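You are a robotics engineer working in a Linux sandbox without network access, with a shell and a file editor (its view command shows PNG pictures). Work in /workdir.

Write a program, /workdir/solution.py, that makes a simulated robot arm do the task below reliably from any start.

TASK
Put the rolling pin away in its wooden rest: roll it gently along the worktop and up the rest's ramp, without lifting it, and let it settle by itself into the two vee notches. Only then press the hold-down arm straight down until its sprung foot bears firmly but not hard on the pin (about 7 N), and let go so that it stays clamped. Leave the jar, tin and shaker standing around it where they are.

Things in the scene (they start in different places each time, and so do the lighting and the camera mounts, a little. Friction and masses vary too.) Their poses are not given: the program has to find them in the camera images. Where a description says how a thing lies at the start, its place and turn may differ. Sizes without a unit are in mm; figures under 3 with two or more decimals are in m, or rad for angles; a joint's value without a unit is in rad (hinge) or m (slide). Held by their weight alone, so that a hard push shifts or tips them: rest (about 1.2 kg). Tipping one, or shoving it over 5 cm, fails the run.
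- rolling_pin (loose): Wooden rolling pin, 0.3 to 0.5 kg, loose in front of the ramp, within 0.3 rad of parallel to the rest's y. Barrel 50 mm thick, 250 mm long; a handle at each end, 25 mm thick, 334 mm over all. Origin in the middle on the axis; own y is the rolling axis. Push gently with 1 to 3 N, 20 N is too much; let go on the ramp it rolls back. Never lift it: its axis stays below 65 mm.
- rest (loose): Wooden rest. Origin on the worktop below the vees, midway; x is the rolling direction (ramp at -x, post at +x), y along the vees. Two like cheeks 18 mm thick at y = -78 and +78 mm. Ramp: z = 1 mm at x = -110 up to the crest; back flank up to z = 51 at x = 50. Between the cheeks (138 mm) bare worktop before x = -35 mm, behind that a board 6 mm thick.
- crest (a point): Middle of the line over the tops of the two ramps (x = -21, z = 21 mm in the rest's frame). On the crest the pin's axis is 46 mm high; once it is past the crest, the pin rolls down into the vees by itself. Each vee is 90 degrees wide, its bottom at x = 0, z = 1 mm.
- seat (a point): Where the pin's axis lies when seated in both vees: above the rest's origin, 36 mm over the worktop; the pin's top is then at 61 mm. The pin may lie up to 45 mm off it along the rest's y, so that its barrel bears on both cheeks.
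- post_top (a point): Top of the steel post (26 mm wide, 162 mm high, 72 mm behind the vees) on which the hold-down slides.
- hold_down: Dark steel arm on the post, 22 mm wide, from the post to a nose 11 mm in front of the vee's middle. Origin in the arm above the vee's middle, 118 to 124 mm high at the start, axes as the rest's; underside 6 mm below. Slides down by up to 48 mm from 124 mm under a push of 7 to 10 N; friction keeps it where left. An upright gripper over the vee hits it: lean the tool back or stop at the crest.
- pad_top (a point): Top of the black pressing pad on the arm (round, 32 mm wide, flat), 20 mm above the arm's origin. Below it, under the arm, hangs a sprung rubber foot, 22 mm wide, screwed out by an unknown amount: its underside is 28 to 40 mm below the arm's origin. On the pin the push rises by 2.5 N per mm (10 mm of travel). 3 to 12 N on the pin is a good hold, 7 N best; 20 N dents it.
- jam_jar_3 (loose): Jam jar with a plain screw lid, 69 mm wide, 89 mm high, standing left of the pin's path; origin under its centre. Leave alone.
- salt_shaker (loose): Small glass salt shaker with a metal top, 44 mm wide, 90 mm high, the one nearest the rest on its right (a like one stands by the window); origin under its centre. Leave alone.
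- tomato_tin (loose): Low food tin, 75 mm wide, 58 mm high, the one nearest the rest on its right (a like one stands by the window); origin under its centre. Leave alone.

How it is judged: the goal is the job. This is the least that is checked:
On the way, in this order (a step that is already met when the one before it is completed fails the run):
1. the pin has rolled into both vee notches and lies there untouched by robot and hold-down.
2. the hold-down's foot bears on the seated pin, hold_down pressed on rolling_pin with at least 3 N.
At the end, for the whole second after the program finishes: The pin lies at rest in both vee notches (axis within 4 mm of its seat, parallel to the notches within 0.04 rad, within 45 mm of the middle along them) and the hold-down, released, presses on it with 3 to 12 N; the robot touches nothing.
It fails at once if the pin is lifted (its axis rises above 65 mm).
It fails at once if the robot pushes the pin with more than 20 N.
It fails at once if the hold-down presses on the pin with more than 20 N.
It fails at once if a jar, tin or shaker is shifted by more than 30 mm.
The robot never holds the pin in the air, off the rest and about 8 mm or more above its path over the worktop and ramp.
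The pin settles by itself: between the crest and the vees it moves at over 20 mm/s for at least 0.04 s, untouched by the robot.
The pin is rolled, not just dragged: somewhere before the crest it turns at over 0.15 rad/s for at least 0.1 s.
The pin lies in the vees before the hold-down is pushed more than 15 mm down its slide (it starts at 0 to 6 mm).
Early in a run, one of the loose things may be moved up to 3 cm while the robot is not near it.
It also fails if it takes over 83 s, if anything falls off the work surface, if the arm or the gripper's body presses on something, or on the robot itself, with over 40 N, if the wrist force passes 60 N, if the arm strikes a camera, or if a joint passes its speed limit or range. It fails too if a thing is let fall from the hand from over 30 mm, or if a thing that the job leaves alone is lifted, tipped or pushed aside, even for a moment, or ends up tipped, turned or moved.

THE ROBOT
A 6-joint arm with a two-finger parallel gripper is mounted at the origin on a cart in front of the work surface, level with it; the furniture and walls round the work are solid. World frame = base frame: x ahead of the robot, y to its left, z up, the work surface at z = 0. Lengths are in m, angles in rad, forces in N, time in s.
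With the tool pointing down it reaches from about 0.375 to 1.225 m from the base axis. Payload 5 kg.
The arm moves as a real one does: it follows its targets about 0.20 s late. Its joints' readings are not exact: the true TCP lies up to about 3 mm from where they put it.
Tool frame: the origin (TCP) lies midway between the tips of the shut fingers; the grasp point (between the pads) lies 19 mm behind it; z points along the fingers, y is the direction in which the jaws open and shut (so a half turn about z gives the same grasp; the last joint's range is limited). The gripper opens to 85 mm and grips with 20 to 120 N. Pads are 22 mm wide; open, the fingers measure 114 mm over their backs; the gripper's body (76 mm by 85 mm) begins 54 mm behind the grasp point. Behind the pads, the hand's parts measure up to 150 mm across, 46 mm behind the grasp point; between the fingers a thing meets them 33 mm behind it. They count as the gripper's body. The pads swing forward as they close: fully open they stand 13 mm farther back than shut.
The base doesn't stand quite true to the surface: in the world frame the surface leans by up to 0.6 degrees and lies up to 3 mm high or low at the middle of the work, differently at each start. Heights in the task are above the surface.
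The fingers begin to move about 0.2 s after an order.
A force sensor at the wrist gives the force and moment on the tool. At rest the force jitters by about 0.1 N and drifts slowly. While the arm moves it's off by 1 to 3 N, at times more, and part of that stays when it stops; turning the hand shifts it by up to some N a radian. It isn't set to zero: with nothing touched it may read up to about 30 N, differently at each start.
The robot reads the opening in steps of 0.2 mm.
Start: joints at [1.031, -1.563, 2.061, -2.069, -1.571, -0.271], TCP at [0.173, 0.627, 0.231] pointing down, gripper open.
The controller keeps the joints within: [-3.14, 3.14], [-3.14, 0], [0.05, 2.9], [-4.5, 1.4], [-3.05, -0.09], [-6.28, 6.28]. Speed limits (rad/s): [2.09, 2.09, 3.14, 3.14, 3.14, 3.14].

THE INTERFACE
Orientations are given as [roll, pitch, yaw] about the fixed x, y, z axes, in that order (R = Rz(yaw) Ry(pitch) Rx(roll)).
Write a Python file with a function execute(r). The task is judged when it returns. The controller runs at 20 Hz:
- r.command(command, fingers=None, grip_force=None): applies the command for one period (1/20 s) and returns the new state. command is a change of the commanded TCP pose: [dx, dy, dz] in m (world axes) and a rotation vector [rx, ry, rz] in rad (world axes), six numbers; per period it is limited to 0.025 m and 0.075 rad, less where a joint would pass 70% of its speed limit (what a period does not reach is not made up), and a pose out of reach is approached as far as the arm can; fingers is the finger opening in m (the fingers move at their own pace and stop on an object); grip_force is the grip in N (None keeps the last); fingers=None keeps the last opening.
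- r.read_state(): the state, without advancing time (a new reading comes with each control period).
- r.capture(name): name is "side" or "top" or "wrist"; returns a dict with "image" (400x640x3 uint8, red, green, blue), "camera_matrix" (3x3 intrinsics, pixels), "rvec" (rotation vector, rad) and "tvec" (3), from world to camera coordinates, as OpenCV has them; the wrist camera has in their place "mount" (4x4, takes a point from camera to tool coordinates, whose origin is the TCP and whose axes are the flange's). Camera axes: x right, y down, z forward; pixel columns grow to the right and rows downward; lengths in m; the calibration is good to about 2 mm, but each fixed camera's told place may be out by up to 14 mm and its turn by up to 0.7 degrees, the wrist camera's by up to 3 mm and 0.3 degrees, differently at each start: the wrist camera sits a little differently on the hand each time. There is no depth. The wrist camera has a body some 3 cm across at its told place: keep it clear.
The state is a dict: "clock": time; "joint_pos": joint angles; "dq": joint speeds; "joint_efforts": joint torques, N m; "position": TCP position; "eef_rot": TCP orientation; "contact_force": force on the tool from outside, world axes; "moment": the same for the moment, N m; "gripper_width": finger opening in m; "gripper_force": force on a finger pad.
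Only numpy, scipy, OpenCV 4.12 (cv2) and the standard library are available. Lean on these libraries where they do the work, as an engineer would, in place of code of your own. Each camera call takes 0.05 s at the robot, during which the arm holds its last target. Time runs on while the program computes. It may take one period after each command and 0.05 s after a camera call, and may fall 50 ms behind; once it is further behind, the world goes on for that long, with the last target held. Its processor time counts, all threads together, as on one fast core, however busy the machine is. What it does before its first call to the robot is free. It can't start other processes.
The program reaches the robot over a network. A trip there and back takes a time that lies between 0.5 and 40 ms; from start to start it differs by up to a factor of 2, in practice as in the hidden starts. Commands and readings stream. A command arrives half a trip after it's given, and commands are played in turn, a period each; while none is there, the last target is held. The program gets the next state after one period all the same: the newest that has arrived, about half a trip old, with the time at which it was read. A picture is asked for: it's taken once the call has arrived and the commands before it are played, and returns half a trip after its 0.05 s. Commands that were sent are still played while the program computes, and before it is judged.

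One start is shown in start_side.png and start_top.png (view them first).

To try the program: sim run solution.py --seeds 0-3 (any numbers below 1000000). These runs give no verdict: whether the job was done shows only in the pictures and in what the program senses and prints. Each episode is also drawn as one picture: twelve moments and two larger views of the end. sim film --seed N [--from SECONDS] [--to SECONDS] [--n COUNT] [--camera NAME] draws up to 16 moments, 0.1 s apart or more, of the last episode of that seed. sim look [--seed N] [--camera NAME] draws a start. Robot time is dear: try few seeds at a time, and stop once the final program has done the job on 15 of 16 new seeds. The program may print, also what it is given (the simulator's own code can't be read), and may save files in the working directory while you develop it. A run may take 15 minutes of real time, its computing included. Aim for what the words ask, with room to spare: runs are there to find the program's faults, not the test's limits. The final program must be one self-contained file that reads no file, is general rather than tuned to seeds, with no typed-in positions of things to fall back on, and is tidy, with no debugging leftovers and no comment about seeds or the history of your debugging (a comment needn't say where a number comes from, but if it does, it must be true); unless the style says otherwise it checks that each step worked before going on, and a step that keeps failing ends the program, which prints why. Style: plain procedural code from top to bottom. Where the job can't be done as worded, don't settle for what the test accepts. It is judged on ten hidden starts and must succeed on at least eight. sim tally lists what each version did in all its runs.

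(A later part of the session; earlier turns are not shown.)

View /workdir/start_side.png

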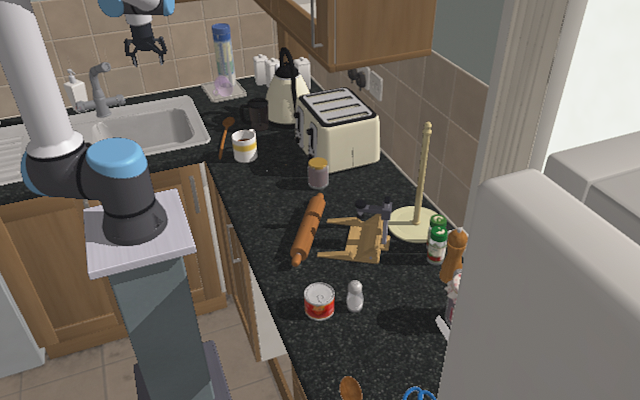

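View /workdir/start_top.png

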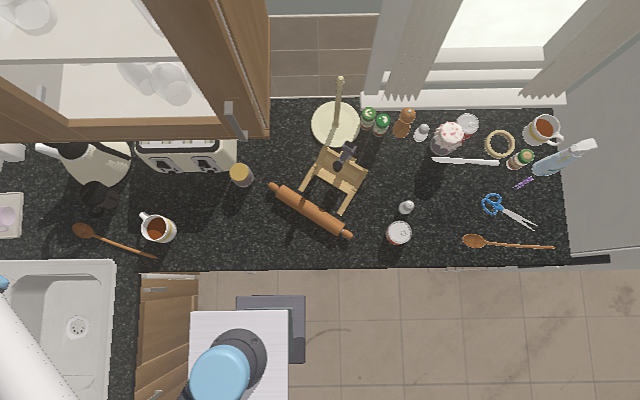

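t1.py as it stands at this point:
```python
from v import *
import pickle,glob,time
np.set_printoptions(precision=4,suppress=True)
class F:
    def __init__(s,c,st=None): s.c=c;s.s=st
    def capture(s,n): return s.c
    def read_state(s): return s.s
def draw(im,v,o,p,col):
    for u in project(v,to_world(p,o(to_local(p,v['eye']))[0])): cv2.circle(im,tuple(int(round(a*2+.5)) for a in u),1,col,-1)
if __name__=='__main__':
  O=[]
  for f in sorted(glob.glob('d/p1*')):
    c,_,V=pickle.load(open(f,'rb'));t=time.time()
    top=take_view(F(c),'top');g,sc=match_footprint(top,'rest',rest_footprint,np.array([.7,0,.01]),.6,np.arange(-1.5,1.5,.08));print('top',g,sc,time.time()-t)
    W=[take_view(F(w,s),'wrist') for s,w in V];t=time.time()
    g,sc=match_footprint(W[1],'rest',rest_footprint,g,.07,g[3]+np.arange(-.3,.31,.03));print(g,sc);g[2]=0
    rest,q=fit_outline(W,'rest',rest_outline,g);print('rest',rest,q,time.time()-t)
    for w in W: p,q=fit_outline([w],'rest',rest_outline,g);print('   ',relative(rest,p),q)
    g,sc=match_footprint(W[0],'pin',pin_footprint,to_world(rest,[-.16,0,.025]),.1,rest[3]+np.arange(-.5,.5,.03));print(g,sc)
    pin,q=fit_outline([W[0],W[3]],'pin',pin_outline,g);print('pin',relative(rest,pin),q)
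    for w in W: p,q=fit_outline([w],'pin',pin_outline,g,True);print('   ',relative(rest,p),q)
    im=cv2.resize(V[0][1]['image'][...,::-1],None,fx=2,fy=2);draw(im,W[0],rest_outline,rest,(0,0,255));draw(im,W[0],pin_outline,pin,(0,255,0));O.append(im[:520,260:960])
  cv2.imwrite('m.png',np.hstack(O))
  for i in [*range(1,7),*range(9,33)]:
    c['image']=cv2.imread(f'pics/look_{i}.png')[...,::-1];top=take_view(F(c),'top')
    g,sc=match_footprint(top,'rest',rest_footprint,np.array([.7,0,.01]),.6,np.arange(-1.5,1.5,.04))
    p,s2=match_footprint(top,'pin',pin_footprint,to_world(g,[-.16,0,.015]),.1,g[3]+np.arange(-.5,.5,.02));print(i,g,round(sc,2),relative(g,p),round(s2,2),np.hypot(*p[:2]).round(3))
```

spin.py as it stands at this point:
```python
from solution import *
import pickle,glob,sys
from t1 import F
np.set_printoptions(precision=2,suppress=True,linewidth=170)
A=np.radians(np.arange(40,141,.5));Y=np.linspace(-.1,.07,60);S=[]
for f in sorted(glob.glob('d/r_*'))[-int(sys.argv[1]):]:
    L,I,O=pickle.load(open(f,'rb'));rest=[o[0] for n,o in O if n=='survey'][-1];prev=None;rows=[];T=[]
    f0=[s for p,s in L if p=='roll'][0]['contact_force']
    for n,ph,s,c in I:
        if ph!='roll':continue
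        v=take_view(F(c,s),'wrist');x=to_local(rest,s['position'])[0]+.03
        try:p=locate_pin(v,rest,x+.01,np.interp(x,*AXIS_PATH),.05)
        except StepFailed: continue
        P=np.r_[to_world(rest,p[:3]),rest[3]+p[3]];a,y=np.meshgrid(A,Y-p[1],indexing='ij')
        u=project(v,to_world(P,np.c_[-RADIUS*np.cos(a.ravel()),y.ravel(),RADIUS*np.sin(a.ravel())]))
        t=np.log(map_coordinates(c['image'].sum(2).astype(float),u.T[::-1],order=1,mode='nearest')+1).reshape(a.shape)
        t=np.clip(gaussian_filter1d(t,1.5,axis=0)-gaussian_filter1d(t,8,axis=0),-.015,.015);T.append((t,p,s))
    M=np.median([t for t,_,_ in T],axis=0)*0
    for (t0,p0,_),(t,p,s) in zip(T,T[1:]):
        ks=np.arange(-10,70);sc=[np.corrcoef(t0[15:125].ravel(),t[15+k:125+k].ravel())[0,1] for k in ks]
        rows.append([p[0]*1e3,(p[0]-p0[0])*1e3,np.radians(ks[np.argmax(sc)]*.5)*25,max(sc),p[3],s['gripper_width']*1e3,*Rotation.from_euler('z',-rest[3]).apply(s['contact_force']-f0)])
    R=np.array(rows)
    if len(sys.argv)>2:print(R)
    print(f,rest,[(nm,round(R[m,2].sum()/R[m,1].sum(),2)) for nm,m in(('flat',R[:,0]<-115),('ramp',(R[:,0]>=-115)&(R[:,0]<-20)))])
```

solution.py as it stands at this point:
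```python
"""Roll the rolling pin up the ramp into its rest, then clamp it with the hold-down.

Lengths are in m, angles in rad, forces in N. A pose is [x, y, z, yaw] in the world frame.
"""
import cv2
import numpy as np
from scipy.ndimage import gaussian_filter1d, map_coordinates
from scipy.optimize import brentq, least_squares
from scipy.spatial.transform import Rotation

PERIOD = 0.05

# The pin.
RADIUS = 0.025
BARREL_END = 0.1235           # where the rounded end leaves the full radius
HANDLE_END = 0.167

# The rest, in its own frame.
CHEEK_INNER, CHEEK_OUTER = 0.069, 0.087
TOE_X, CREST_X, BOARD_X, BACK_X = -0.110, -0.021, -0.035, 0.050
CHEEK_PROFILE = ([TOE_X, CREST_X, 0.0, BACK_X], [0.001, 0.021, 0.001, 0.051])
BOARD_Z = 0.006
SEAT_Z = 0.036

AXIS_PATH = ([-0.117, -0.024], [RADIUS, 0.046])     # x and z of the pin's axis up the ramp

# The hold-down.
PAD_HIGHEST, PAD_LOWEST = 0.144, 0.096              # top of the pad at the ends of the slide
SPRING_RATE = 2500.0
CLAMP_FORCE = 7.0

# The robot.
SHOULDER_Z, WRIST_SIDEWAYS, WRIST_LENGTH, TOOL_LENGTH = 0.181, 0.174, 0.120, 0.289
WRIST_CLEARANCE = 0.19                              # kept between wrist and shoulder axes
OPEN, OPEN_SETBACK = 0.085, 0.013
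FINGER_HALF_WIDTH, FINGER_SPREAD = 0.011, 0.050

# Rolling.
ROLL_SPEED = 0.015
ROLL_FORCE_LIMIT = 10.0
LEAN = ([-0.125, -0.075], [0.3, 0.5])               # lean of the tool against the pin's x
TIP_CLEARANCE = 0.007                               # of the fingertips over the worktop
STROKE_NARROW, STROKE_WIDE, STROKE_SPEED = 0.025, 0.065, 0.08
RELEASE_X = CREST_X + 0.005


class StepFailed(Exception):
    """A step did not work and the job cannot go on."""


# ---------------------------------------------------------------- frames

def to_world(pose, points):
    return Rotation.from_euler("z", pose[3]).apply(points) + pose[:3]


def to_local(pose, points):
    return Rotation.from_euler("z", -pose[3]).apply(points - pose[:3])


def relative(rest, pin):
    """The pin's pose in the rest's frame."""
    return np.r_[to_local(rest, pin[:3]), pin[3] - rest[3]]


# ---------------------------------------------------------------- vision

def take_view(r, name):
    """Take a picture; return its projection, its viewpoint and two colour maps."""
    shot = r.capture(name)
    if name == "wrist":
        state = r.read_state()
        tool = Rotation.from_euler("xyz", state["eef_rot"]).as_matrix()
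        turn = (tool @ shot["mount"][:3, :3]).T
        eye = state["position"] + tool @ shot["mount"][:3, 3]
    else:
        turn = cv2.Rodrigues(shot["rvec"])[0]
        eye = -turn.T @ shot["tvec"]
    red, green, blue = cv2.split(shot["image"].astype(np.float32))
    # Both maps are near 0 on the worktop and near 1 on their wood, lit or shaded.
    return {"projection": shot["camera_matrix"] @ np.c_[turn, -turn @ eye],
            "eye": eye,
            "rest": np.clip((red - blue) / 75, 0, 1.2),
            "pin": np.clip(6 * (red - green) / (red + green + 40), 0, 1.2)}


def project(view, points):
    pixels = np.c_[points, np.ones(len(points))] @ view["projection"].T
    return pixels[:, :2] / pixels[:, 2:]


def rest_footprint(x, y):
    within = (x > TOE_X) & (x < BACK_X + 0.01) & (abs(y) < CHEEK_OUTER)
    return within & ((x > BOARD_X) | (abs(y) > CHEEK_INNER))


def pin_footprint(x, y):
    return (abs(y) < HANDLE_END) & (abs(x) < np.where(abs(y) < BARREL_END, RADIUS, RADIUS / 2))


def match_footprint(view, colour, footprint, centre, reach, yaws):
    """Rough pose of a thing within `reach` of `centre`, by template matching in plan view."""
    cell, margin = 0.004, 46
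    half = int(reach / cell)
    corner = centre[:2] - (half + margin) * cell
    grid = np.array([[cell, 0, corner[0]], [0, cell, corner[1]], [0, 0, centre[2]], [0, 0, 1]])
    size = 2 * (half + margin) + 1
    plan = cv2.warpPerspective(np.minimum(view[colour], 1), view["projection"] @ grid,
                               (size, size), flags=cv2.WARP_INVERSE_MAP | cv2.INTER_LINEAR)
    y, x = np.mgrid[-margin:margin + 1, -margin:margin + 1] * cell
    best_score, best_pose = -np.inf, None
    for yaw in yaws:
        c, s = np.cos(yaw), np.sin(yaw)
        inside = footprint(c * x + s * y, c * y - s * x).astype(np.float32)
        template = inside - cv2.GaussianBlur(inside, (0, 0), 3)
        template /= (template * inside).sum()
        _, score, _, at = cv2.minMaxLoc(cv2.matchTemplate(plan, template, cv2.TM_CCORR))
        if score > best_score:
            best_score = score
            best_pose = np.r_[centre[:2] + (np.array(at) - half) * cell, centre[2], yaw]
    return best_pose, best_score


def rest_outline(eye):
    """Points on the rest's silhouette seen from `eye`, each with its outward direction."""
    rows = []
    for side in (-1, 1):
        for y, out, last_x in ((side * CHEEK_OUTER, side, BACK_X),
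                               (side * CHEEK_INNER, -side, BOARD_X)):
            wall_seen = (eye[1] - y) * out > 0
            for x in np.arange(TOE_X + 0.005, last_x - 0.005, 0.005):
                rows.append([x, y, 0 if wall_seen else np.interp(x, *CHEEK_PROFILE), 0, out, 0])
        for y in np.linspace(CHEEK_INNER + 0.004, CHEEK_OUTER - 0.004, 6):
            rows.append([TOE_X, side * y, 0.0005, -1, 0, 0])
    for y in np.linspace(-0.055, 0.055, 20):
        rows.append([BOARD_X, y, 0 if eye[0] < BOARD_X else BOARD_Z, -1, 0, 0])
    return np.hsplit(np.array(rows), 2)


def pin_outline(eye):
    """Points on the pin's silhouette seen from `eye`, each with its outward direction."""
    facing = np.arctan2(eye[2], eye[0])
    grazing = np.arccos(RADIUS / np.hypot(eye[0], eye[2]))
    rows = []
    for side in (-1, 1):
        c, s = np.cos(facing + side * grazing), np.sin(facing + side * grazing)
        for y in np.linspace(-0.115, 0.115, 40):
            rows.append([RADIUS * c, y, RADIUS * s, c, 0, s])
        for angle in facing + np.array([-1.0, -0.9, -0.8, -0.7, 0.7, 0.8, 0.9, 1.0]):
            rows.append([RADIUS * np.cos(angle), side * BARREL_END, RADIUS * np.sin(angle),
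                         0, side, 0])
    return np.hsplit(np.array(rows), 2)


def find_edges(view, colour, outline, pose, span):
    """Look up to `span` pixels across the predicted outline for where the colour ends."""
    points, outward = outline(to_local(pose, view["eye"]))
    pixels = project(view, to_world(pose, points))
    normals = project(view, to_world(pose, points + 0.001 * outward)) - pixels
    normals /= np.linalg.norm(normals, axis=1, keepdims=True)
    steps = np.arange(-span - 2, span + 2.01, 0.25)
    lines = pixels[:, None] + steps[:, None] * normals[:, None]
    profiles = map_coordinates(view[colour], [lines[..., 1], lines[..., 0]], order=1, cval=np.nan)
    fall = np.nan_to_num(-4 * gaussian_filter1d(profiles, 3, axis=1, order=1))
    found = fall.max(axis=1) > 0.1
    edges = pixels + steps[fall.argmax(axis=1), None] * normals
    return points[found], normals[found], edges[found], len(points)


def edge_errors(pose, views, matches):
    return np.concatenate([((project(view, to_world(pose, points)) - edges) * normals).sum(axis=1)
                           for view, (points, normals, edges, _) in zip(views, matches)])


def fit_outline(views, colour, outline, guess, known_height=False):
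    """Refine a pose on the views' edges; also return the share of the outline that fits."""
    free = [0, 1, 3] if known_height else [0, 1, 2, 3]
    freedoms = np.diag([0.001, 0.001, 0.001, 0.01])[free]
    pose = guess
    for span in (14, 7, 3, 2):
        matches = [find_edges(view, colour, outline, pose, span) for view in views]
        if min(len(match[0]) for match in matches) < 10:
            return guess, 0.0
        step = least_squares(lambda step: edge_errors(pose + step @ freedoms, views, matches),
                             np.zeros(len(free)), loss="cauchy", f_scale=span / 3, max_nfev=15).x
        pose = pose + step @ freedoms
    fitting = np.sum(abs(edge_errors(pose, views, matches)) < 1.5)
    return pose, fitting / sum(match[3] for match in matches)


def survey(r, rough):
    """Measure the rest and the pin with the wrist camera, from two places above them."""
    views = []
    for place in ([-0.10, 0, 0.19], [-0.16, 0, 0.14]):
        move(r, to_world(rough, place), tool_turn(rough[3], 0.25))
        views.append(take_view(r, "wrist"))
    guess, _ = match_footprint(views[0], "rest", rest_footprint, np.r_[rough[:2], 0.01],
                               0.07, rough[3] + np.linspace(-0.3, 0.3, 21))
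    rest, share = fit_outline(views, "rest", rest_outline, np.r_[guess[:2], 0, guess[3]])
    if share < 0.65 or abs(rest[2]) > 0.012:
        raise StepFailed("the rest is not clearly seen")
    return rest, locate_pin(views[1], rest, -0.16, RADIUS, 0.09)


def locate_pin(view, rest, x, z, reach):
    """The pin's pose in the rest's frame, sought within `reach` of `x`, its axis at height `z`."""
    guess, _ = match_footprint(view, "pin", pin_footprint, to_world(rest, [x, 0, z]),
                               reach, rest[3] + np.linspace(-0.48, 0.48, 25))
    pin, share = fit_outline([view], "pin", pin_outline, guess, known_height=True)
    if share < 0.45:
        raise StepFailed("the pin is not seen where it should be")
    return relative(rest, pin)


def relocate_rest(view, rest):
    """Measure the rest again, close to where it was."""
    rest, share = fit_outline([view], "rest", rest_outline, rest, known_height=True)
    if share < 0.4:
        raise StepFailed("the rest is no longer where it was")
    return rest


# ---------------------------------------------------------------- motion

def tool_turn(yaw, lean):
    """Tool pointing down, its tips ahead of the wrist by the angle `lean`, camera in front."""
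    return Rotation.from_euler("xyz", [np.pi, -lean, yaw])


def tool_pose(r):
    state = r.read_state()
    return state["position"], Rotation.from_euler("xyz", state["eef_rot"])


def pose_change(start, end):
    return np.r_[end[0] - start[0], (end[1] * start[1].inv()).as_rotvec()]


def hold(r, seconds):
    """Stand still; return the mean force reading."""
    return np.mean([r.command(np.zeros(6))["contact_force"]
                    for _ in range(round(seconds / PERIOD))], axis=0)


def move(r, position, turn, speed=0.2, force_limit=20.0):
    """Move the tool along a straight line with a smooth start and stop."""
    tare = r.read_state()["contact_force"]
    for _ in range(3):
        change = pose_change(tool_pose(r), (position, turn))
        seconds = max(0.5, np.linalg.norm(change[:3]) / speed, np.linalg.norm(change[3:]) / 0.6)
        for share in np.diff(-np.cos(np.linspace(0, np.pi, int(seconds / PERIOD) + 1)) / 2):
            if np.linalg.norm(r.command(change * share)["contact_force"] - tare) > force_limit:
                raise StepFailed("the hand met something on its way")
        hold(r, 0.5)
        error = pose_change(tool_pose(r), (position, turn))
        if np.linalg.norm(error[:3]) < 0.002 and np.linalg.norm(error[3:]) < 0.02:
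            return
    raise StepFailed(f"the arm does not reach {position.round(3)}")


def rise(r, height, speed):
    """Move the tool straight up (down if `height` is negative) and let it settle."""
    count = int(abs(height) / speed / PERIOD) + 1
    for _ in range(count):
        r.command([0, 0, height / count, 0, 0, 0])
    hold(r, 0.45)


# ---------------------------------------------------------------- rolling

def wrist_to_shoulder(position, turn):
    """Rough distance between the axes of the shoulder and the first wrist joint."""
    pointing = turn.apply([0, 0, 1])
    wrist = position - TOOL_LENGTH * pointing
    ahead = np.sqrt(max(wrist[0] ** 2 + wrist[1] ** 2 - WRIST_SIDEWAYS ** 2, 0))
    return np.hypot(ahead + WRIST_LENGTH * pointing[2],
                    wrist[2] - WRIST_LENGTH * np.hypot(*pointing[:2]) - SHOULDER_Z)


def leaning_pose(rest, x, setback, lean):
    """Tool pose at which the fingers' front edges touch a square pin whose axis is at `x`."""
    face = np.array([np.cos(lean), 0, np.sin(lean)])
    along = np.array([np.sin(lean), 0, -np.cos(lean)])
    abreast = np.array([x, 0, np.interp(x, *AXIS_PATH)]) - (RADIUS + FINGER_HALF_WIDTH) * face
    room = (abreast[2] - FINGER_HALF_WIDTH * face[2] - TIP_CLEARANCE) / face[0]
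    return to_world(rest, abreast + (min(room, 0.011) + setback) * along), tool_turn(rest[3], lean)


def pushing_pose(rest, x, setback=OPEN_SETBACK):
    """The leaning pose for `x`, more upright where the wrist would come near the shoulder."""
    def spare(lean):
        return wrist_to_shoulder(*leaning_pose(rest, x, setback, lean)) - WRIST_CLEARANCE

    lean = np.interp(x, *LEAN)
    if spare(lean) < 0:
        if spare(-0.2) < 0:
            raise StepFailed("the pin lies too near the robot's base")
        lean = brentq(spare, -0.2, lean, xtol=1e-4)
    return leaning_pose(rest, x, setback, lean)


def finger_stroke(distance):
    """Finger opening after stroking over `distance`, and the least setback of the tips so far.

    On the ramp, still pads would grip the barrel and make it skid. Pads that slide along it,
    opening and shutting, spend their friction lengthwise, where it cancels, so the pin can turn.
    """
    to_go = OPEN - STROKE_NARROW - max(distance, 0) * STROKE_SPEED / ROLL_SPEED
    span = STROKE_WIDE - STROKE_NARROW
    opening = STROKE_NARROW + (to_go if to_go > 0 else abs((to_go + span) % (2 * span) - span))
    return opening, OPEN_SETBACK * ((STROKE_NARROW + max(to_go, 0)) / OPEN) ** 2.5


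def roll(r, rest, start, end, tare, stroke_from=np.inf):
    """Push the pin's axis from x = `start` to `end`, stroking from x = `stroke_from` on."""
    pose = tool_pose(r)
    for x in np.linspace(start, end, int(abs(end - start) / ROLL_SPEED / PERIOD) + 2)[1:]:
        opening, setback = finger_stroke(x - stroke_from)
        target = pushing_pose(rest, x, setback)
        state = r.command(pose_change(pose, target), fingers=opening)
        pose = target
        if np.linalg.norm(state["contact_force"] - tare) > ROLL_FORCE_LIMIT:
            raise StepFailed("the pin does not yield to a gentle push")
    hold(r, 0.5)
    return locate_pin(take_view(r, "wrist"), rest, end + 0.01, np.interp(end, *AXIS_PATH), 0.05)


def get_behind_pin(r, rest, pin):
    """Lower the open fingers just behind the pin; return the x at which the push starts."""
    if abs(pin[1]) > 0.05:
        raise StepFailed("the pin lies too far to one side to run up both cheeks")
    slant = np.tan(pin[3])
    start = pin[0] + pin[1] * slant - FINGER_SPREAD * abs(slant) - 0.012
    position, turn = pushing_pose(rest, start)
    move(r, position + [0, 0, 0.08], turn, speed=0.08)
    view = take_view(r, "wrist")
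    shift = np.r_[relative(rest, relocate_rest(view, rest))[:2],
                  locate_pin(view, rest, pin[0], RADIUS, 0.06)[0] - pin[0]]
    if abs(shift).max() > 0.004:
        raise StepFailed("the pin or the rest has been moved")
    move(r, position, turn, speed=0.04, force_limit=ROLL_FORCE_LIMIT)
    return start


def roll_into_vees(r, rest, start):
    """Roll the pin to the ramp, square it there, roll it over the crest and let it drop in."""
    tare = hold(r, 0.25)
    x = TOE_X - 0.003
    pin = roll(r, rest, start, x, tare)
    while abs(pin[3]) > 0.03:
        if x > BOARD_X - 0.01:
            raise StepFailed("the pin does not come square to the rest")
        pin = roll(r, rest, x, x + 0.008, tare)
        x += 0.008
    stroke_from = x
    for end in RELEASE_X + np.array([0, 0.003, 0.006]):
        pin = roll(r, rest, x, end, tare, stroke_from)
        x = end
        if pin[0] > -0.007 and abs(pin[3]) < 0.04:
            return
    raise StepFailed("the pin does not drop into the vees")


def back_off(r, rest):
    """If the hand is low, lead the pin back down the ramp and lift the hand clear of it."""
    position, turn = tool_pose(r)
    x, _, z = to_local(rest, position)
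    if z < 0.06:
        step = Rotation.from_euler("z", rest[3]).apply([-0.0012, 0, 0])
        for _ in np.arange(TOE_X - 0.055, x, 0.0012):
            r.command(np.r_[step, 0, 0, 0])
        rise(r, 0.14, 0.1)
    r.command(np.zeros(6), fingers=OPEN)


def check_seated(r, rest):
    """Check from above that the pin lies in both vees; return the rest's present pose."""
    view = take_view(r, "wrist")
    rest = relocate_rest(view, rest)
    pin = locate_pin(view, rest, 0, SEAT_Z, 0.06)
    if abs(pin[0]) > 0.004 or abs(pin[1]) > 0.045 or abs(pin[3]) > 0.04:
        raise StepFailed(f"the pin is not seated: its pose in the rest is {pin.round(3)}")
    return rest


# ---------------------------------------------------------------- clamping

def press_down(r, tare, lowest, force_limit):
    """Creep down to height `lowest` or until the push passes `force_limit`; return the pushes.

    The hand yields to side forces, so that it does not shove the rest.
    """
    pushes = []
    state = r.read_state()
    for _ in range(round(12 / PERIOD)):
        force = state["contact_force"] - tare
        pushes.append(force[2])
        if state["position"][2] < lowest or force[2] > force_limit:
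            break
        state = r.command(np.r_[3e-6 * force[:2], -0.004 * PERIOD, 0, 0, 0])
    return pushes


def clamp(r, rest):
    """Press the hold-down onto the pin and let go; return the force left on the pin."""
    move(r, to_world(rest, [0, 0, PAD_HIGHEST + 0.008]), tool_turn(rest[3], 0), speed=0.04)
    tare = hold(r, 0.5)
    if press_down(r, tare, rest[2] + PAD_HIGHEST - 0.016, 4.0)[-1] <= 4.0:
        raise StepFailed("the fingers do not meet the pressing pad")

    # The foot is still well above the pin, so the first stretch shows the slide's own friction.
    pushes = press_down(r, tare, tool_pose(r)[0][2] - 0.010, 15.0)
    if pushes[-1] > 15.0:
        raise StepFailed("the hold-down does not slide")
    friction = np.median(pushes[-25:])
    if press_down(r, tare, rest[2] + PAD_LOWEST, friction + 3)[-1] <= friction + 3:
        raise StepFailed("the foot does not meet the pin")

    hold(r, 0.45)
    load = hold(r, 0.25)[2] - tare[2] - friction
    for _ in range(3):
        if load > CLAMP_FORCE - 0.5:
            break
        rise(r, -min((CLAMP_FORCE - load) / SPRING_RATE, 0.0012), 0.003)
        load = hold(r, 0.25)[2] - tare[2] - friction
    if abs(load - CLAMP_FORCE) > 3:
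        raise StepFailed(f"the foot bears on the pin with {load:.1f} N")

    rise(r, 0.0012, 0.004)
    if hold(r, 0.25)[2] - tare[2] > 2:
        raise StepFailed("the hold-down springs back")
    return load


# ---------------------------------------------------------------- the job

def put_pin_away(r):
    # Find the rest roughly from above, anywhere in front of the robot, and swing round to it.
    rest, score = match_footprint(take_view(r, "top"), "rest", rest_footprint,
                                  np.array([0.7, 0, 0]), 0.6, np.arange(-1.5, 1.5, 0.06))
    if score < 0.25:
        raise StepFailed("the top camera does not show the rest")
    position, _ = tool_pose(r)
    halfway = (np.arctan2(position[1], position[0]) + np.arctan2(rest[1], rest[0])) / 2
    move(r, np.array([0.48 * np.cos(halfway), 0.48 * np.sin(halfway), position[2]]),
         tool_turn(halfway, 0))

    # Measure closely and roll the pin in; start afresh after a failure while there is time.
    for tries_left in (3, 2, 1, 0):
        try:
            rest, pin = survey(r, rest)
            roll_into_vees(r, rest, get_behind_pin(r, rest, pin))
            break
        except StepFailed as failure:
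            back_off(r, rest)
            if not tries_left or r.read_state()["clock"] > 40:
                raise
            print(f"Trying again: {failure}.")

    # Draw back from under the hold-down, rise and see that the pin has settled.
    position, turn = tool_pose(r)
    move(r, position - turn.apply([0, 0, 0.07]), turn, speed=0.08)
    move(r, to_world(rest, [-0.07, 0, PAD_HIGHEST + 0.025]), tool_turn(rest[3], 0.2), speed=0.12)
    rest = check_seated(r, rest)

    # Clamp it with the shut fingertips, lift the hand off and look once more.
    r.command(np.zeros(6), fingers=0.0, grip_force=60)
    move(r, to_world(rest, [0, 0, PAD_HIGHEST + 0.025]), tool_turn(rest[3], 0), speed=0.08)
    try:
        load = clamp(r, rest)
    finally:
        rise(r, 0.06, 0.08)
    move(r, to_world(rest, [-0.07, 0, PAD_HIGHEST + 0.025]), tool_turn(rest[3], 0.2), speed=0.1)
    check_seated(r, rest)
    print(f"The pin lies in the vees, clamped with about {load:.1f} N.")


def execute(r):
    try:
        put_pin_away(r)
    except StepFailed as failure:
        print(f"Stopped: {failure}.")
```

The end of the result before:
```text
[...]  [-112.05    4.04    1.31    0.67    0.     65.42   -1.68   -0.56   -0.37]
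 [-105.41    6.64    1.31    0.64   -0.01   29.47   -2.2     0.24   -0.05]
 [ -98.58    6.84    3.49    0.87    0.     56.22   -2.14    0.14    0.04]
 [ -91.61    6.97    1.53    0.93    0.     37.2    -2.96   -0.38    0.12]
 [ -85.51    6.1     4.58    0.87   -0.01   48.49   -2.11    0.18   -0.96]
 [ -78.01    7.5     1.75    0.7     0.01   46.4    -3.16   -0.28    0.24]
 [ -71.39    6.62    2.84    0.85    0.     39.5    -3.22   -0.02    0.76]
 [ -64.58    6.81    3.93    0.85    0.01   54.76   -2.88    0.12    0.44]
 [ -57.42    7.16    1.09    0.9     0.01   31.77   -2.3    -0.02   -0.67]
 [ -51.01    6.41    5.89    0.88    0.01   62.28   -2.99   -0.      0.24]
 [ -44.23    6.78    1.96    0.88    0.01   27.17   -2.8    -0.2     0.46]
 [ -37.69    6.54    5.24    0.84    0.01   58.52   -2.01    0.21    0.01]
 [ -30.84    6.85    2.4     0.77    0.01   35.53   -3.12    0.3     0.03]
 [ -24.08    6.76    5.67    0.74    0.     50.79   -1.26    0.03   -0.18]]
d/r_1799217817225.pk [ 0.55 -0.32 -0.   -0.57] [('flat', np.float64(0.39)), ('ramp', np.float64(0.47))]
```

```bash
cd /workdir; cat > sh.py <<'E'
from solution import *
import pickle,glob
from t1 import F
A=[]
for f in sorted(glob.glob('d/r_*'))[-2:]:
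    L,I,O=pickle.load(open(f,'rb'));k=max(i for i,x in enumerate(I) if x[1]=='roll')
    J=[I[3],I[k],I[k+2]]
    A.append(np.hstack([c['image'][...,::-1] for _,_,s,c in J]))
    A.append(np.hstack([cv2.cvtColor((take_view(F(c,s),'wrist')['pin']*210).astype('uint8'),8) for _,_,s,c in J]))
    print([o for n,o in O if n=='match_footprint'])
cv2.imwrite('m.png',cv2.resize(np.vstack(A),None,fx=.75,fy=.75))
E
python3 sh.py
```

View /workdir/m.png

```text
[(array([ 0.592, -0.276,  0.   , -0.36 ]), 0.5647248029708862), (array([ 0.588, -0.264,  0.01 , -0.36 ]), 0.5213293433189392), (array([ 0.4329, -0.223 ,  0.0262, -0.6479]), 0.6904162764549255), (array([ 0.4361, -0.2187,  0.0262, -0.6479]), 0.5724788904190063), (array([ 0.478 , -0.2395,  0.0271, -0.3679]), 0.6747654676437378), (array([ 0.5886, -0.2584,  0.0472, -0.3679]), 0.5716285705566406), (array([ 0.6062, -0.2686,  0.01  , -0.3679]), 0.4185851812362671), (array([ 0.5288, -0.2628,  0.0267,  0.0721]), 0.04349007457494736), (array([ 0.6062, -0.2686,  0.01  , -0.3679]), 0.41130319237709045), (array([ 0.5289, -0.2628,  0.0268,  0.0714]), 0.04553784802556038), (array([ 0.6062, -0.2686,  0.01  , -0.3679]), 0.41087156534194946), (array([ 0.5289, -0.2628,  0.0268,  0.0715]), 0.04363081976771355)]
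[(array([ 0.564, -0.32 ,  0.   , -0.6  ]), 0.566161036491394), (array([ 0.552, -0.324,  0.01 , -0.57 ]), 0.5750749111175537), (array([ 0.4005, -0.2452,  0.0247, -0.6074]), 0.7444465160369873), (array([ 0.4006, -0.2442,  0.0247, -0.6074]), 0.6752981543540955), (array([ 0.4486, -0.2679,  0.0256, -0.5674]), 0.6449772119522095), (array([ 0.5504, -0.32  ,  0.0457, -0.5674]), 0.560750424861908), (array([ 0.5514, -0.3232,  0.01  , -0.5674]), 0.43815404176712036), (array([ 0.5002, -0.3257,  0.0254, -0.0859]), 0.06625135242938995), (array([ 0.5514, -0.3232,  0.01  , -0.5674]), 0.43778687715530396), (array([ 0.5002, -0.3257,  0.0254, -0.0858]), 0.06615867465734482), (array([ 0.5514, -0.3232,  0.01  , -0.5674]), 0.4382127821445465), (array([ 0.5002, -0.3257,  0.0254, -0.0857]), 0.06502985209226608)]
```

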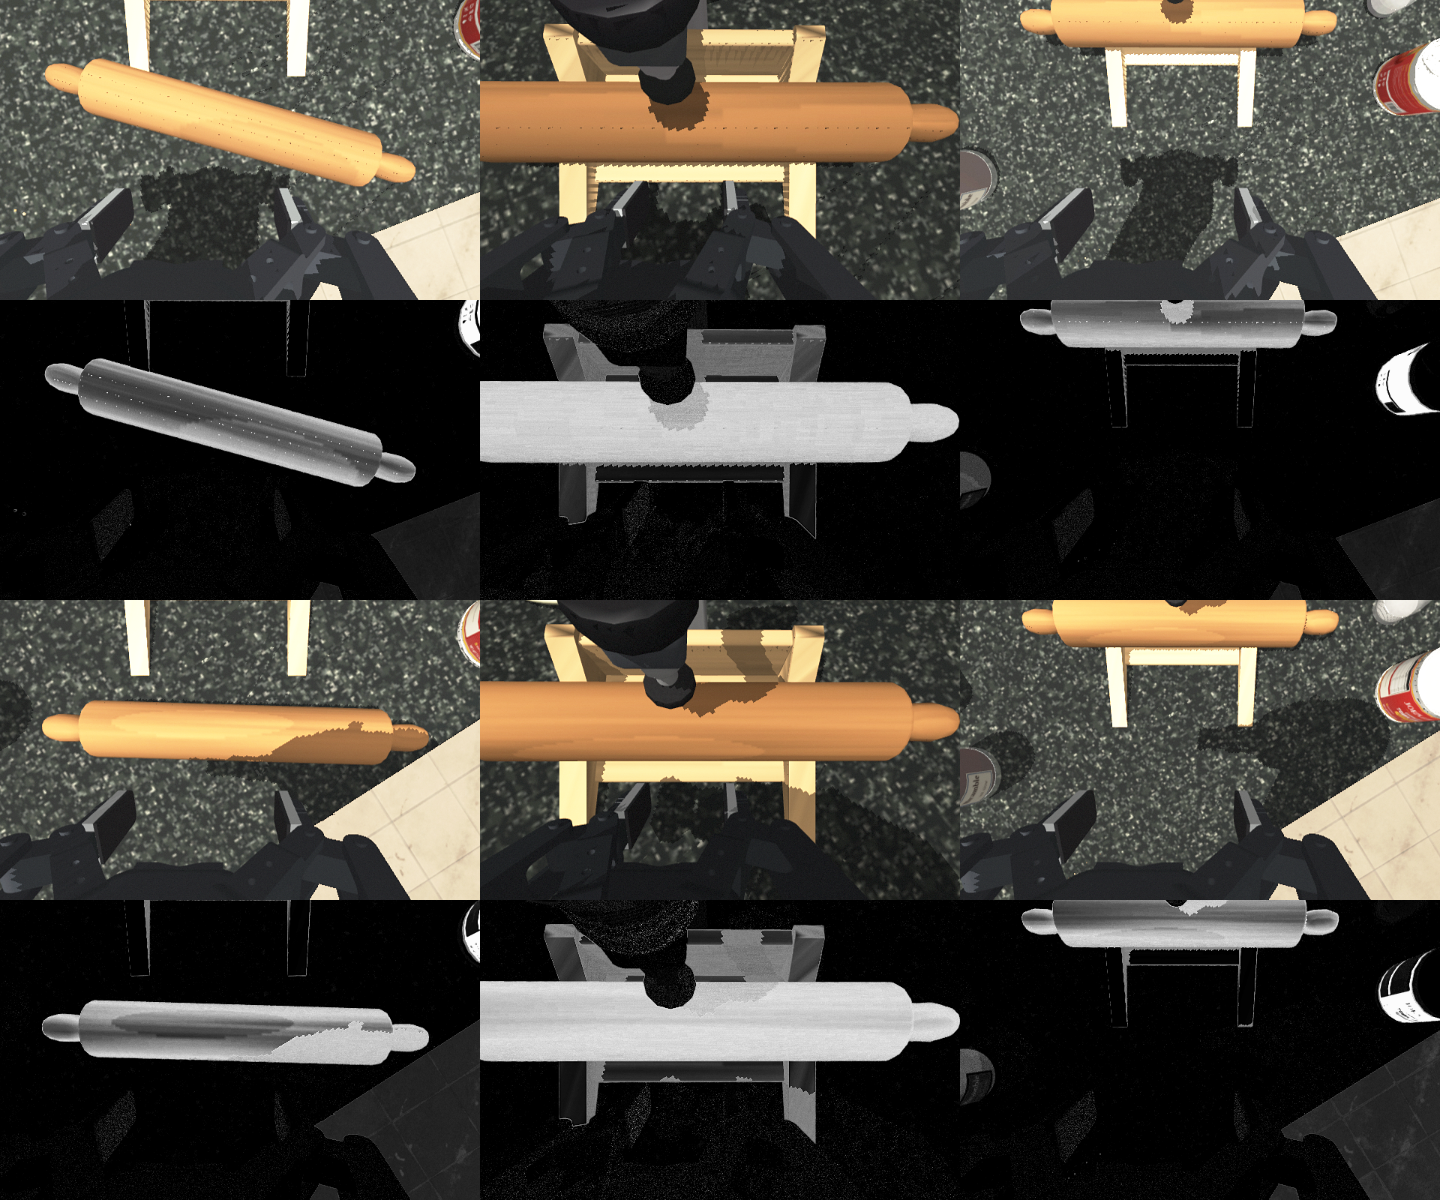

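```bash
cd /workdir; python3 - <<'E'
s=open('solution.py').read()
def rep(a,b):
    global s
    assert s.count(a)==1,a
    s=s.replace(a,b)
rep('''    # Both maps are near 0 on the worktop and near 1 on their wood, lit or shaded.
''','''    # Both maps are near 0 on the worktop and near 1 on their wood; the second term of each
    # takes over where the picture is overexposed.
    pale = np.maximum((red - blue) / 75, (red - 150) / 100)
    orange = np.maximum(6 * (red - green) / (red + green + 40), (red - blue - 60) / 80)
''')
rep('np.clip((red - blue) / 75, 0, 1.2)','np.clip(pale, 0, 1.2)')
rep('np.clip(6 * (red - green) / (red + green + 40), 0, 1.2)','np.clip(orange, 0, 1.2)')
rep('''def locate_pin(view, rest, x, z, reach):
    """The pin's pose in the rest's frame, sought within `reach` of `x`, its axis at height `z`."""''','''def locate_pin(view, rest, x, z, reach):
    """The pin's pose in the rest's frame, sought within `reach` of `x` and near height `z`."""''')
rep('pin_outline, guess, known_height=True)','pin_outline, guess)')
rep('ROLL_SPEED = 0.015','ROLL_SPEED = 0.010')
rep('0.025, 0.065, 0.08','0.010, 0.050, 0.10')
rep('''    return points[found], normals[found], edges[found], len(points)''','''    in_picture = np.isfinite(profiles).all(axis=1) | found
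    return points[found], normals[found], edges[found], in_picture.sum()''')
open('solution.py','w').write(s)
E
cat > t2.py <<'E'
import solution as S
from solution import *
import pickle,glob
from t1 import F
np.set_printoptions(precision=4,suppress=True)
f0=S.fit_outline
def f1(*a,**k):
    o=f0(*a,**k);print(round(o[1],2),end=' ');return o
S.fit_outline=f1
for f in sorted(glob.glob('d/r_*'))[-2:]:
    L,I,O=pickle.load(open(f,'rb'));k=max(i for i,x in enumerate(I) if x[1]=='roll');rest=[o[0] for n,o in O if n=='survey'][-1]
    V=lambda i:take_view(F(I[i][3],I[i][2]),I[i][0])
    print(relative(rest,f1([V(1),V(2)],'rest',rest_outline,rest)[0]))
    for i in(2,3):print(locate_pin(V(i),rest,-.16,.025,.09),relative(rest,relocate_rest(V(i),rest)))
    print(locate_pin(V(k),rest,-.006,.046,.05));print(locate_pin(V(k+1),rest,0,.036,.06),relative(rest,relocate_rest(V(k+1),rest)))
    print([match_footprint(V(i),'pin',pin_footprint,to_world(rest,[0,0,SEAT_Z]),.04,[rest[3]])[1] for i in (1,k+1)])
c=I[0][3]
for i in [*range(1,7),*range(9,33)]:
    c['image']=cv2.imread(f'pics/look_{i}.png')[...,::-1];top=take_view(F(c),'top')
    g,sc=match_footprint(top,'rest',rest_footprint,np.array([.7,0,0]),.6,np.arange(-1.5,1.5,.06))
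    u=project(top,to_world(g,[[-.03,0,0]]))[0].astype(int);cv2.circle(top['rest'],tuple(map(int,u)),38,0,-1)
    print(i,g,round(sc,2),match_footprint(top,'rest',rest_footprint,np.array([.7,0,0]),.6,np.arange(-1.5,1.5,.06)))
E
python3 t2.py
```

```text
1.0 [ 0.      0.     -0.     -0.0002]
0.92 0.99 [-0.1609 -0.0135  0.0226 -0.2668] [ 0.0002 -0.0001  0.     -0.0007]
1.0 0.89 [-0.1611 -0.0135  0.0224 -0.2699] [-0.0016 -0.0004  0.     -0.0011]
0.64 [-0.002   0.0024  0.0368 -0.0059]
0.81 0.83 [-0.0003 -0.      0.0362 -0.002 ] [-0.      0.0003  0.     -0.0007]
[0.08082092553377151, 0.7145136594772339]
1.0 [-0.     -0.      0.      0.0001]
0.95 1.0 [-0.1695 -0.018   0.0244 -0.0282] [ 0.0002 -0.0002  0.     -0.0009]
1.0 1.0 [-0.1697 -0.0183  0.0238 -0.0305] [-0.0011 -0.0008  0.     -0.0014]
0.84 [ 0.0004  0.0106  0.0325 -0.0005]
0.92 0.83 [ 0.0006 -0.0019  0.0359 -0.0011] [-0.     -0.0002  0.      0.0002]
[0.09406358003616333, 0.6855837106704712]
1 [ 0.596 -0.24   0.    -0.24 ] 0.48 (array([ 0.108, -0.052,  0.   ,  0.   ]), 0.21825382113456726)
2 [ 0.564 -0.32   0.    -0.6  ] 0.57 (array([ 0.504, -0.22 ,  0.   ,  0.96 ]), 0.21011517941951752)
3 [ 0.6   -0.264  0.    -0.36 ] 0.53 (array([ 0.1  , -0.068,  0.   ,  0.   ]), 0.30758756399154663)
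4 [ 0.524 -0.344  0.    -0.24 ] 0.51 (array([ 0.452, -0.252,  0.   ,  1.32 ]), 0.2476215660572052)
5 [ 0.532 -0.316  0.    -0.48 ] 0.54 (array([ 0.456, -0.208,  0.   ,  1.2  ]), 0.20333227515220642)
6 [ 0.552 -0.364  0.    -0.48 ] 0.44 (array([ 0.112, -0.04 ,  0.   , -0.06 ]), 0.29111218452453613)
9 [ 0.548 -0.32   0.    -0.54 ] 0.52 (array([ 0.1  , -0.036,  0.   ,  0.   ]), 0.3162935972213745)
10 [ 0.52  -0.336  0.    -0.18 ] 0.48 (array([ 0.444, -0.26 ,  0.   ,  1.26 ]), 0.2234615981578827)
11 [ 0.612 -0.256  0.    -0.42 ] 0.54 (array([ 0.116, -0.036,  0.   , -0.12 ]), 0.32036060094833374)
12 [ 0.552 -0.228  0.    -0.54 ] 0.51 (array([ 0.1  , -0.044,  0.   ,  0.   ]), 0.27283933758735657)
13 [ 0.528 -0.308  0.    -0.6  ] 0.54 (array([ 0.472, -0.2  ,  0.   ,  0.9  ]), 0.19815996289253235)
14 [ 0.564 -0.248  0.    -0.54 ] 0.57 (array([ 0.104, -0.036,  0.   , -0.06 ]), 0.33025723695755005)
15 [ 0.548 -0.256  0.    -0.48 ] 0.49 (array([ 0.108, -0.072,  0.   , -0.06 ]), 0.319655179977417)
16 [ 0.52  -0.288  0.    -0.3  ] 0.54 (array([ 0.46 , -0.192,  0.   ,  1.2  ]), 0.26141825318336487)
17 [ 0.536 -0.264  0.    -0.42 ] 0.43 (array([ 0.1  , -0.036,  0.   , -0.12 ]), 0.28939229249954224)
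18 [ 0.564 -0.28   0.    -0.48 ] 0.56 (array([ 0.104, -0.064,  0.   , -0.06 ]), 0.3087615966796875)
19 [ 0.572 -0.232  0.    -0.48 ] 0.4 (array([ 0.1  , -0.064,  0.   ,  0.   ]), 0.2537151575088501)
20 [ 0.548 -0.2    0.    -0.66 ] 0.58 (array([ 0.112, -0.04 ,  0.   , -0.12 ]), 0.2901901602745056)
21 [ 0.544 -0.292  0.    -0.6  ] 0.54 (array([ 0.508, -0.176,  0.   ,  1.02 ]), 0.23664605617523193)
22 [ 0.592 -0.248  0.    -0.42 ] 0.56 (array([ 0.66 ,  0.528,  0.   , -0.42 ]), 0.2531690299510956)
23 [ 0.52  -0.288  0.    -0.6  ] 0.51 (array([ 1.   ,  0.572,  0.   , -0.06 ]), 0.19400112330913544)
24 [ 0.556 -0.276  0.    -0.36 ] 0.52 (array([ 0.508, -0.172,  0.   ,  1.08 ]), 0.24240808188915253)
25 [ 0.552 -0.332  0.    -0.6  ] 0.58 (array([ 0.112, -0.024,  0.   , -0.06 ]), 0.2777019143104553)
26 [ 0.524 -0.368  0.    -0.42 ] 0.42 (array([ 0.104, -0.068,  0.   , -0.06 ]), 0.2958105504512787)
27 [ 0.56 -0.32  0.   -0.48] 0.46 (array([ 0.108, -0.032,  0.   , -0.06 ]), 0.1894875168800354)
28 [ 0.564 -0.32   0.    -0.36 ] 0.5 (array([0.376, 0.572, 0.   , 1.02 ]), 0.19864830374717712)
29 [ 0.576 -0.276  0.    -0.48 ] 0.57 (array([ 0.116, -0.032,  0.   , -0.06 ]), 0.27937638759613037)
30 [ 0.572 -0.244  0.    -0.42 ] 0.52 (array([ 0.54 , -0.136,  0.   ,  0.96 ]), 0.2536737322807312)
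31 [ 0.54  -0.272  0.    -0.48 ] 0.56 (array([ 0.492, -0.184,  0.   ,  0.84 ]), 0.2192145586013794)
32 [ 0.6  -0.28  0.   -0.42] 0.5 (array([ 0.108, -0.056,  0.   , -0.06 ]), 0.252118319272995)
```

```bash
cd /workdir; python3 - <<'E'
s=open('solution.py').read()
def rep(a,b):
    global s
    assert s.count(a)==1,a
    s=s.replace(a,b)
rep('np.array([0.7, 0, 0]), 0.6,','np.array([0.8, 0, 0]), 0.5,')
rep('''    return rest, locate_pin(views[1], rest, -0.16, RADIUS, 0.09)
''','''    _, score = match_footprint(views[0], "pin", pin_footprint, to_world(rest, [0, 0, SEAT_Z]),
                               0.04, [rest[3]])
    if score > 0.45:
        return rest, locate_pin(views[0], rest, 0, SEAT_Z, 0.06)
    return rest, locate_pin(views[1], rest, TOE_X - 0.05, RADIUS, 0.09)
''')
rep('''            roll_into_vees(r, rest, get_behind_pin(r, rest, pin))
''','''            if pin[0] < CREST_X:
                roll_into_vees(r, rest, get_behind_pin(r, rest, pin))
''')
open('solution.py','w').write(s)
E
(cat solution.py wrap.py; echo EVERY=16) > dev.py; sim run dev.py --seeds 2;sim run dev.py --seeds 28; sed -i 's/max(sc),p\[3\],/max(sc),p[1]*1e3,p[3]*100,/' spin.py; python3 spin.py 2 v
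```

```text
seed 2: ran (53.03 s, 0.24 s of it while the program computed)
  peaks (forces smoothed over 0.04 s; joint_speed as a share of its limit): {'wrist_N': 16.79, 'joint_speed': 0.46}
  printed:
    locate_pin [-0.1695 -0.018   0.0244 -0.028 ]
    locate_pin [-0.1697 -0.0183  0.0238 -0.0303]
    locate_pin [-0.1164 -0.0263  0.023  -0.0013]
    locate_pin [0.0002 0.0059 0.0331 0.    ]
    locate_pin [ 0.0004 -0.0011  0.0357 -0.0006]
    locate_pin [ 0.0004 -0.0011  0.0357 -0.0011]
    The pin lies in the vees, clamped with about 6.7 N.
    shares [1.0, 0.95, 1.0, 1.0, 0.95, 0.85, 0.83, 0.86, 0.83, 0.89] top (array([ 0.564, -0.32 ,  0.   , -0.6  ]), 0.5661755800247192)
    rest [ 0.5514 -0.3232 -0.0004 -0.5675] [array([0.0001, 0.    , 0.    , 0.002 ])]
    pin at t=0 [-0.1675 -0.0245  0.015   0.    ]
    roll maxF 3.9 side 3.8; clamp maxF 16.8 side 6.0; elbow 2.83
seed 2 drawn, picture: /workdir/pics/film_9_2.png
1 run
seed 28: ran (50.44 s, 0.17 s of it while the program computed)
  peaks (forces smoothed over 0.04 s; joint_speed as a share of its limit): {'wrist_N': 16.76, 'joint_speed': 0.46}
  printed:
    locate_pin [-0.149   0.0183  0.0236 -0.1709]
    locate_pin [-0.1495  0.0182  0.0235 -0.1717]
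    locate_pin [-0.113   0.012   0.0248  0.0006]
    locate_pin [-0.0015  0.0035  0.0344 -0.0019]
    locate_pin [ 0.0001  0.0037  0.0353 -0.    ]
    locate_pin [-0.0002  0.0037  0.0351 -0.0011]
    The pin lies in the vees, clamped with about 6.7 N.
    shares [0.97, 1.0, 0.86, 1.0, 0.9, 0.9, 0.76, 0.94, 0.83, 0.95] top (array([ 0.568, -0.256,  0.   , -0.48 ]), 0.5595818758010864)
    rest [ 0.5751 -0.2745  0.0041 -0.4834] [array([-0.    ,  0.0001,  0.    , -0.001 ])]
    pin at t=0 [-0.1461  0.0253  0.015  -0.16  ]
    roll maxF 3.8 side 3.8; clamp maxF 16.7 side 6.0; elbow 2.81
seed 28 drawn, picture: /workdir/pics/film_10_28.png
1 run
[[-169.43    0.36    0.      0.63  -18.29   -2.97   85.06   -0.12   -0.3    -0.04]
 [-168.85    0.59    0.44    0.49  -13.46   -2.95   85.06   -0.48   -0.1    -0.12]
 [-160.91    7.93    8.07    0.51  -13.37   -2.94   85.06   -0.46    0.03   -0.04]
 [-153.2     7.71    0.22    0.51  -19.05   -2.96   85.06   -0.67   -0.04    0.04]
 [-145.26    7.94   -0.22    0.52  -19.67   -2.96   85.06   -0.08   -0.13    0.04]
 [-137.18    8.08    7.85    0.33  -18.78   -2.91   85.06   -0.44    0.     -0.13]
 [-129.16    8.02    7.85    0.48  -19.2    -2.95   85.06   -0.32   -0.45    0.1 ]
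 [-121.2     7.96    7.85    0.61  -18.94   -2.98   85.06   -0.36    0.03    0.03]
 [-116.4     4.8     1.09    0.63  -12.58   -0.12   85.06   -3.84   -0.16    0.87]
 [-116.36    0.05    0.      0.95  -12.48   -0.12   85.06   -3.74   -0.06    0.94]
 [-110.49    5.86    0.44    0.55    4.1    -0.8    34.69   -1.94   -1.34    0.  ]
 [-102.76    7.73    3.93    0.79   -2.22   -0.32   34.69   -2.78   -1.49    0.71]
 [ -94.61    8.14    4.58    0.9    -0.41   -0.17   35.53   -3.06   -0.8     0.74]
 [ -86.37    8.25    6.98    0.92   -0.79   -0.1    35.53   -3.27   -0.62    0.93]
 [ -78.04    8.32    7.2     0.91   -2.43   -0.09   35.53   -3.07   -0.41    0.33]
 [ -70.16    7.88    6.98    0.88    0.     -0.1    34.69   -2.84   -0.16   -0.4 ]
 [ -62.2     7.97    6.54    0.83   -0.63   -0.04   34.69   -2.7    -0.3    -0.07]
 [ -54.36    7.84    6.98    0.73    0.57   -0.09   35.53   -3.2    -0.1     0.08]
 [ -46.18    8.17    7.64    0.49    0.02   -0.07   35.53   -2.96   -0.11    0.33]
 [ -37.98    8.2     7.42    0.49   -0.49   -0.07   35.53   -2.77    0.05    0.38]
 [ -29.84    8.14    7.42    0.7    -0.82   -0.13   34.69   -3.08   -0.33   -0.07]
 [ -21.77    8.07    7.64    0.86   -0.07   -0.1    34.69   -0.69   -0.5    -0.05]
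 [   0.14   21.91   10.47    0.17    0.41   -0.11   25.08   -0.27   -0.09   -0.08]]
d/r_1799218639179.pk [ 0.55 -0.32 -0.   -0.57] [('flat', np.float64(0.62)), ('ramp', np.float64(0.78))]
[[-147.69    3.      2.62    0.48   13.33  -17.12   85.06   -0.35    0.      0.12]
 [-139.81    7.88    7.64    0.39   13.32  -17.12   85.06   -0.25    0.16    0.08]
 [-131.95    7.87    7.85    0.22   12.79  -17.12   85.06   -0.2     0.46    0.12]
 [-126.66    5.29    1.53    0.32   17.09  -12.46   85.06   -1.13   -0.59    0.27]
 [-122.89    3.77    0.22    0.29   14.03   -6.54   85.06   -0.78   -0.57    0.16]
 [-118.67    4.22    0.22    0.35    7.62   -0.36   85.06   -2.65   -0.66    0.63]
 [-113.05    5.61   -1.09    0.4     7.14    0.07   85.06   -3.02   -0.02    0.86]
 [-112.97    0.08    0.      0.55    7.3     0.07   85.06   -3.29    0.09    0.91]
 [-107.69    5.29    2.4     0.15   -1.32    0.71   39.71   -1.57    1.02   -0.23]
 [ -99.9     7.78    3.05    0.25    0.02    0.2    40.55   -2.75    0.84   -0.08]
 [ -91.57    8.34    3.05    0.35   -0.56    0.03   39.71   -2.51    0.38    0.09]
 [ -83.69    7.88    7.42    0.23    4.77    0.01   40.55   -3.15    0.13    0.43]
 [ -75.64    8.05    6.98    0.41    5.14    0.01   40.55   -2.89    0.34    0.18]
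 [ -67.56    8.08    6.98    0.53   -1.63    0.1    39.71   -2.82    0.34   -0.08]
 [ -59.45    8.11    6.76    0.55   -2.4     0.1    40.55   -2.54    0.06   -0.12]
 [ -51.23    8.22    7.42    0.63    0.1     0.1    39.71   -2.45    0.38    0.01]
 [ -43.32    7.9     7.64    0.57    1.19    0.08   40.55   -2.94   -0.05    0.38]
 [ -35.44    7.88    7.64    0.59   -6.95    0.04   39.71   -2.67    0.     -0.15]
 [ -27.5     7.95    7.2     0.26   -7.18    0.05   40.55   -2.03    0.1     0.22]
 [  -1.23   26.27   -1.96    0.12    4.9    -0.27   40.55   -0.09   -0.22   -0.41]
 [  -1.62   -0.39    0.      0.74    4.78   -0.25   25.08   -0.08    0.11   -0.34]
 [  -1.58    0.03    0.      0.87    4.67   -0.27   25.08    0.08    0.05   -0.24]]
d/r_1799218716906.pk [ 0.58 -0.27  0.   -0.48] [('flat', np.float64(0.63)), ('ramp', np.float64(0.72))]
```

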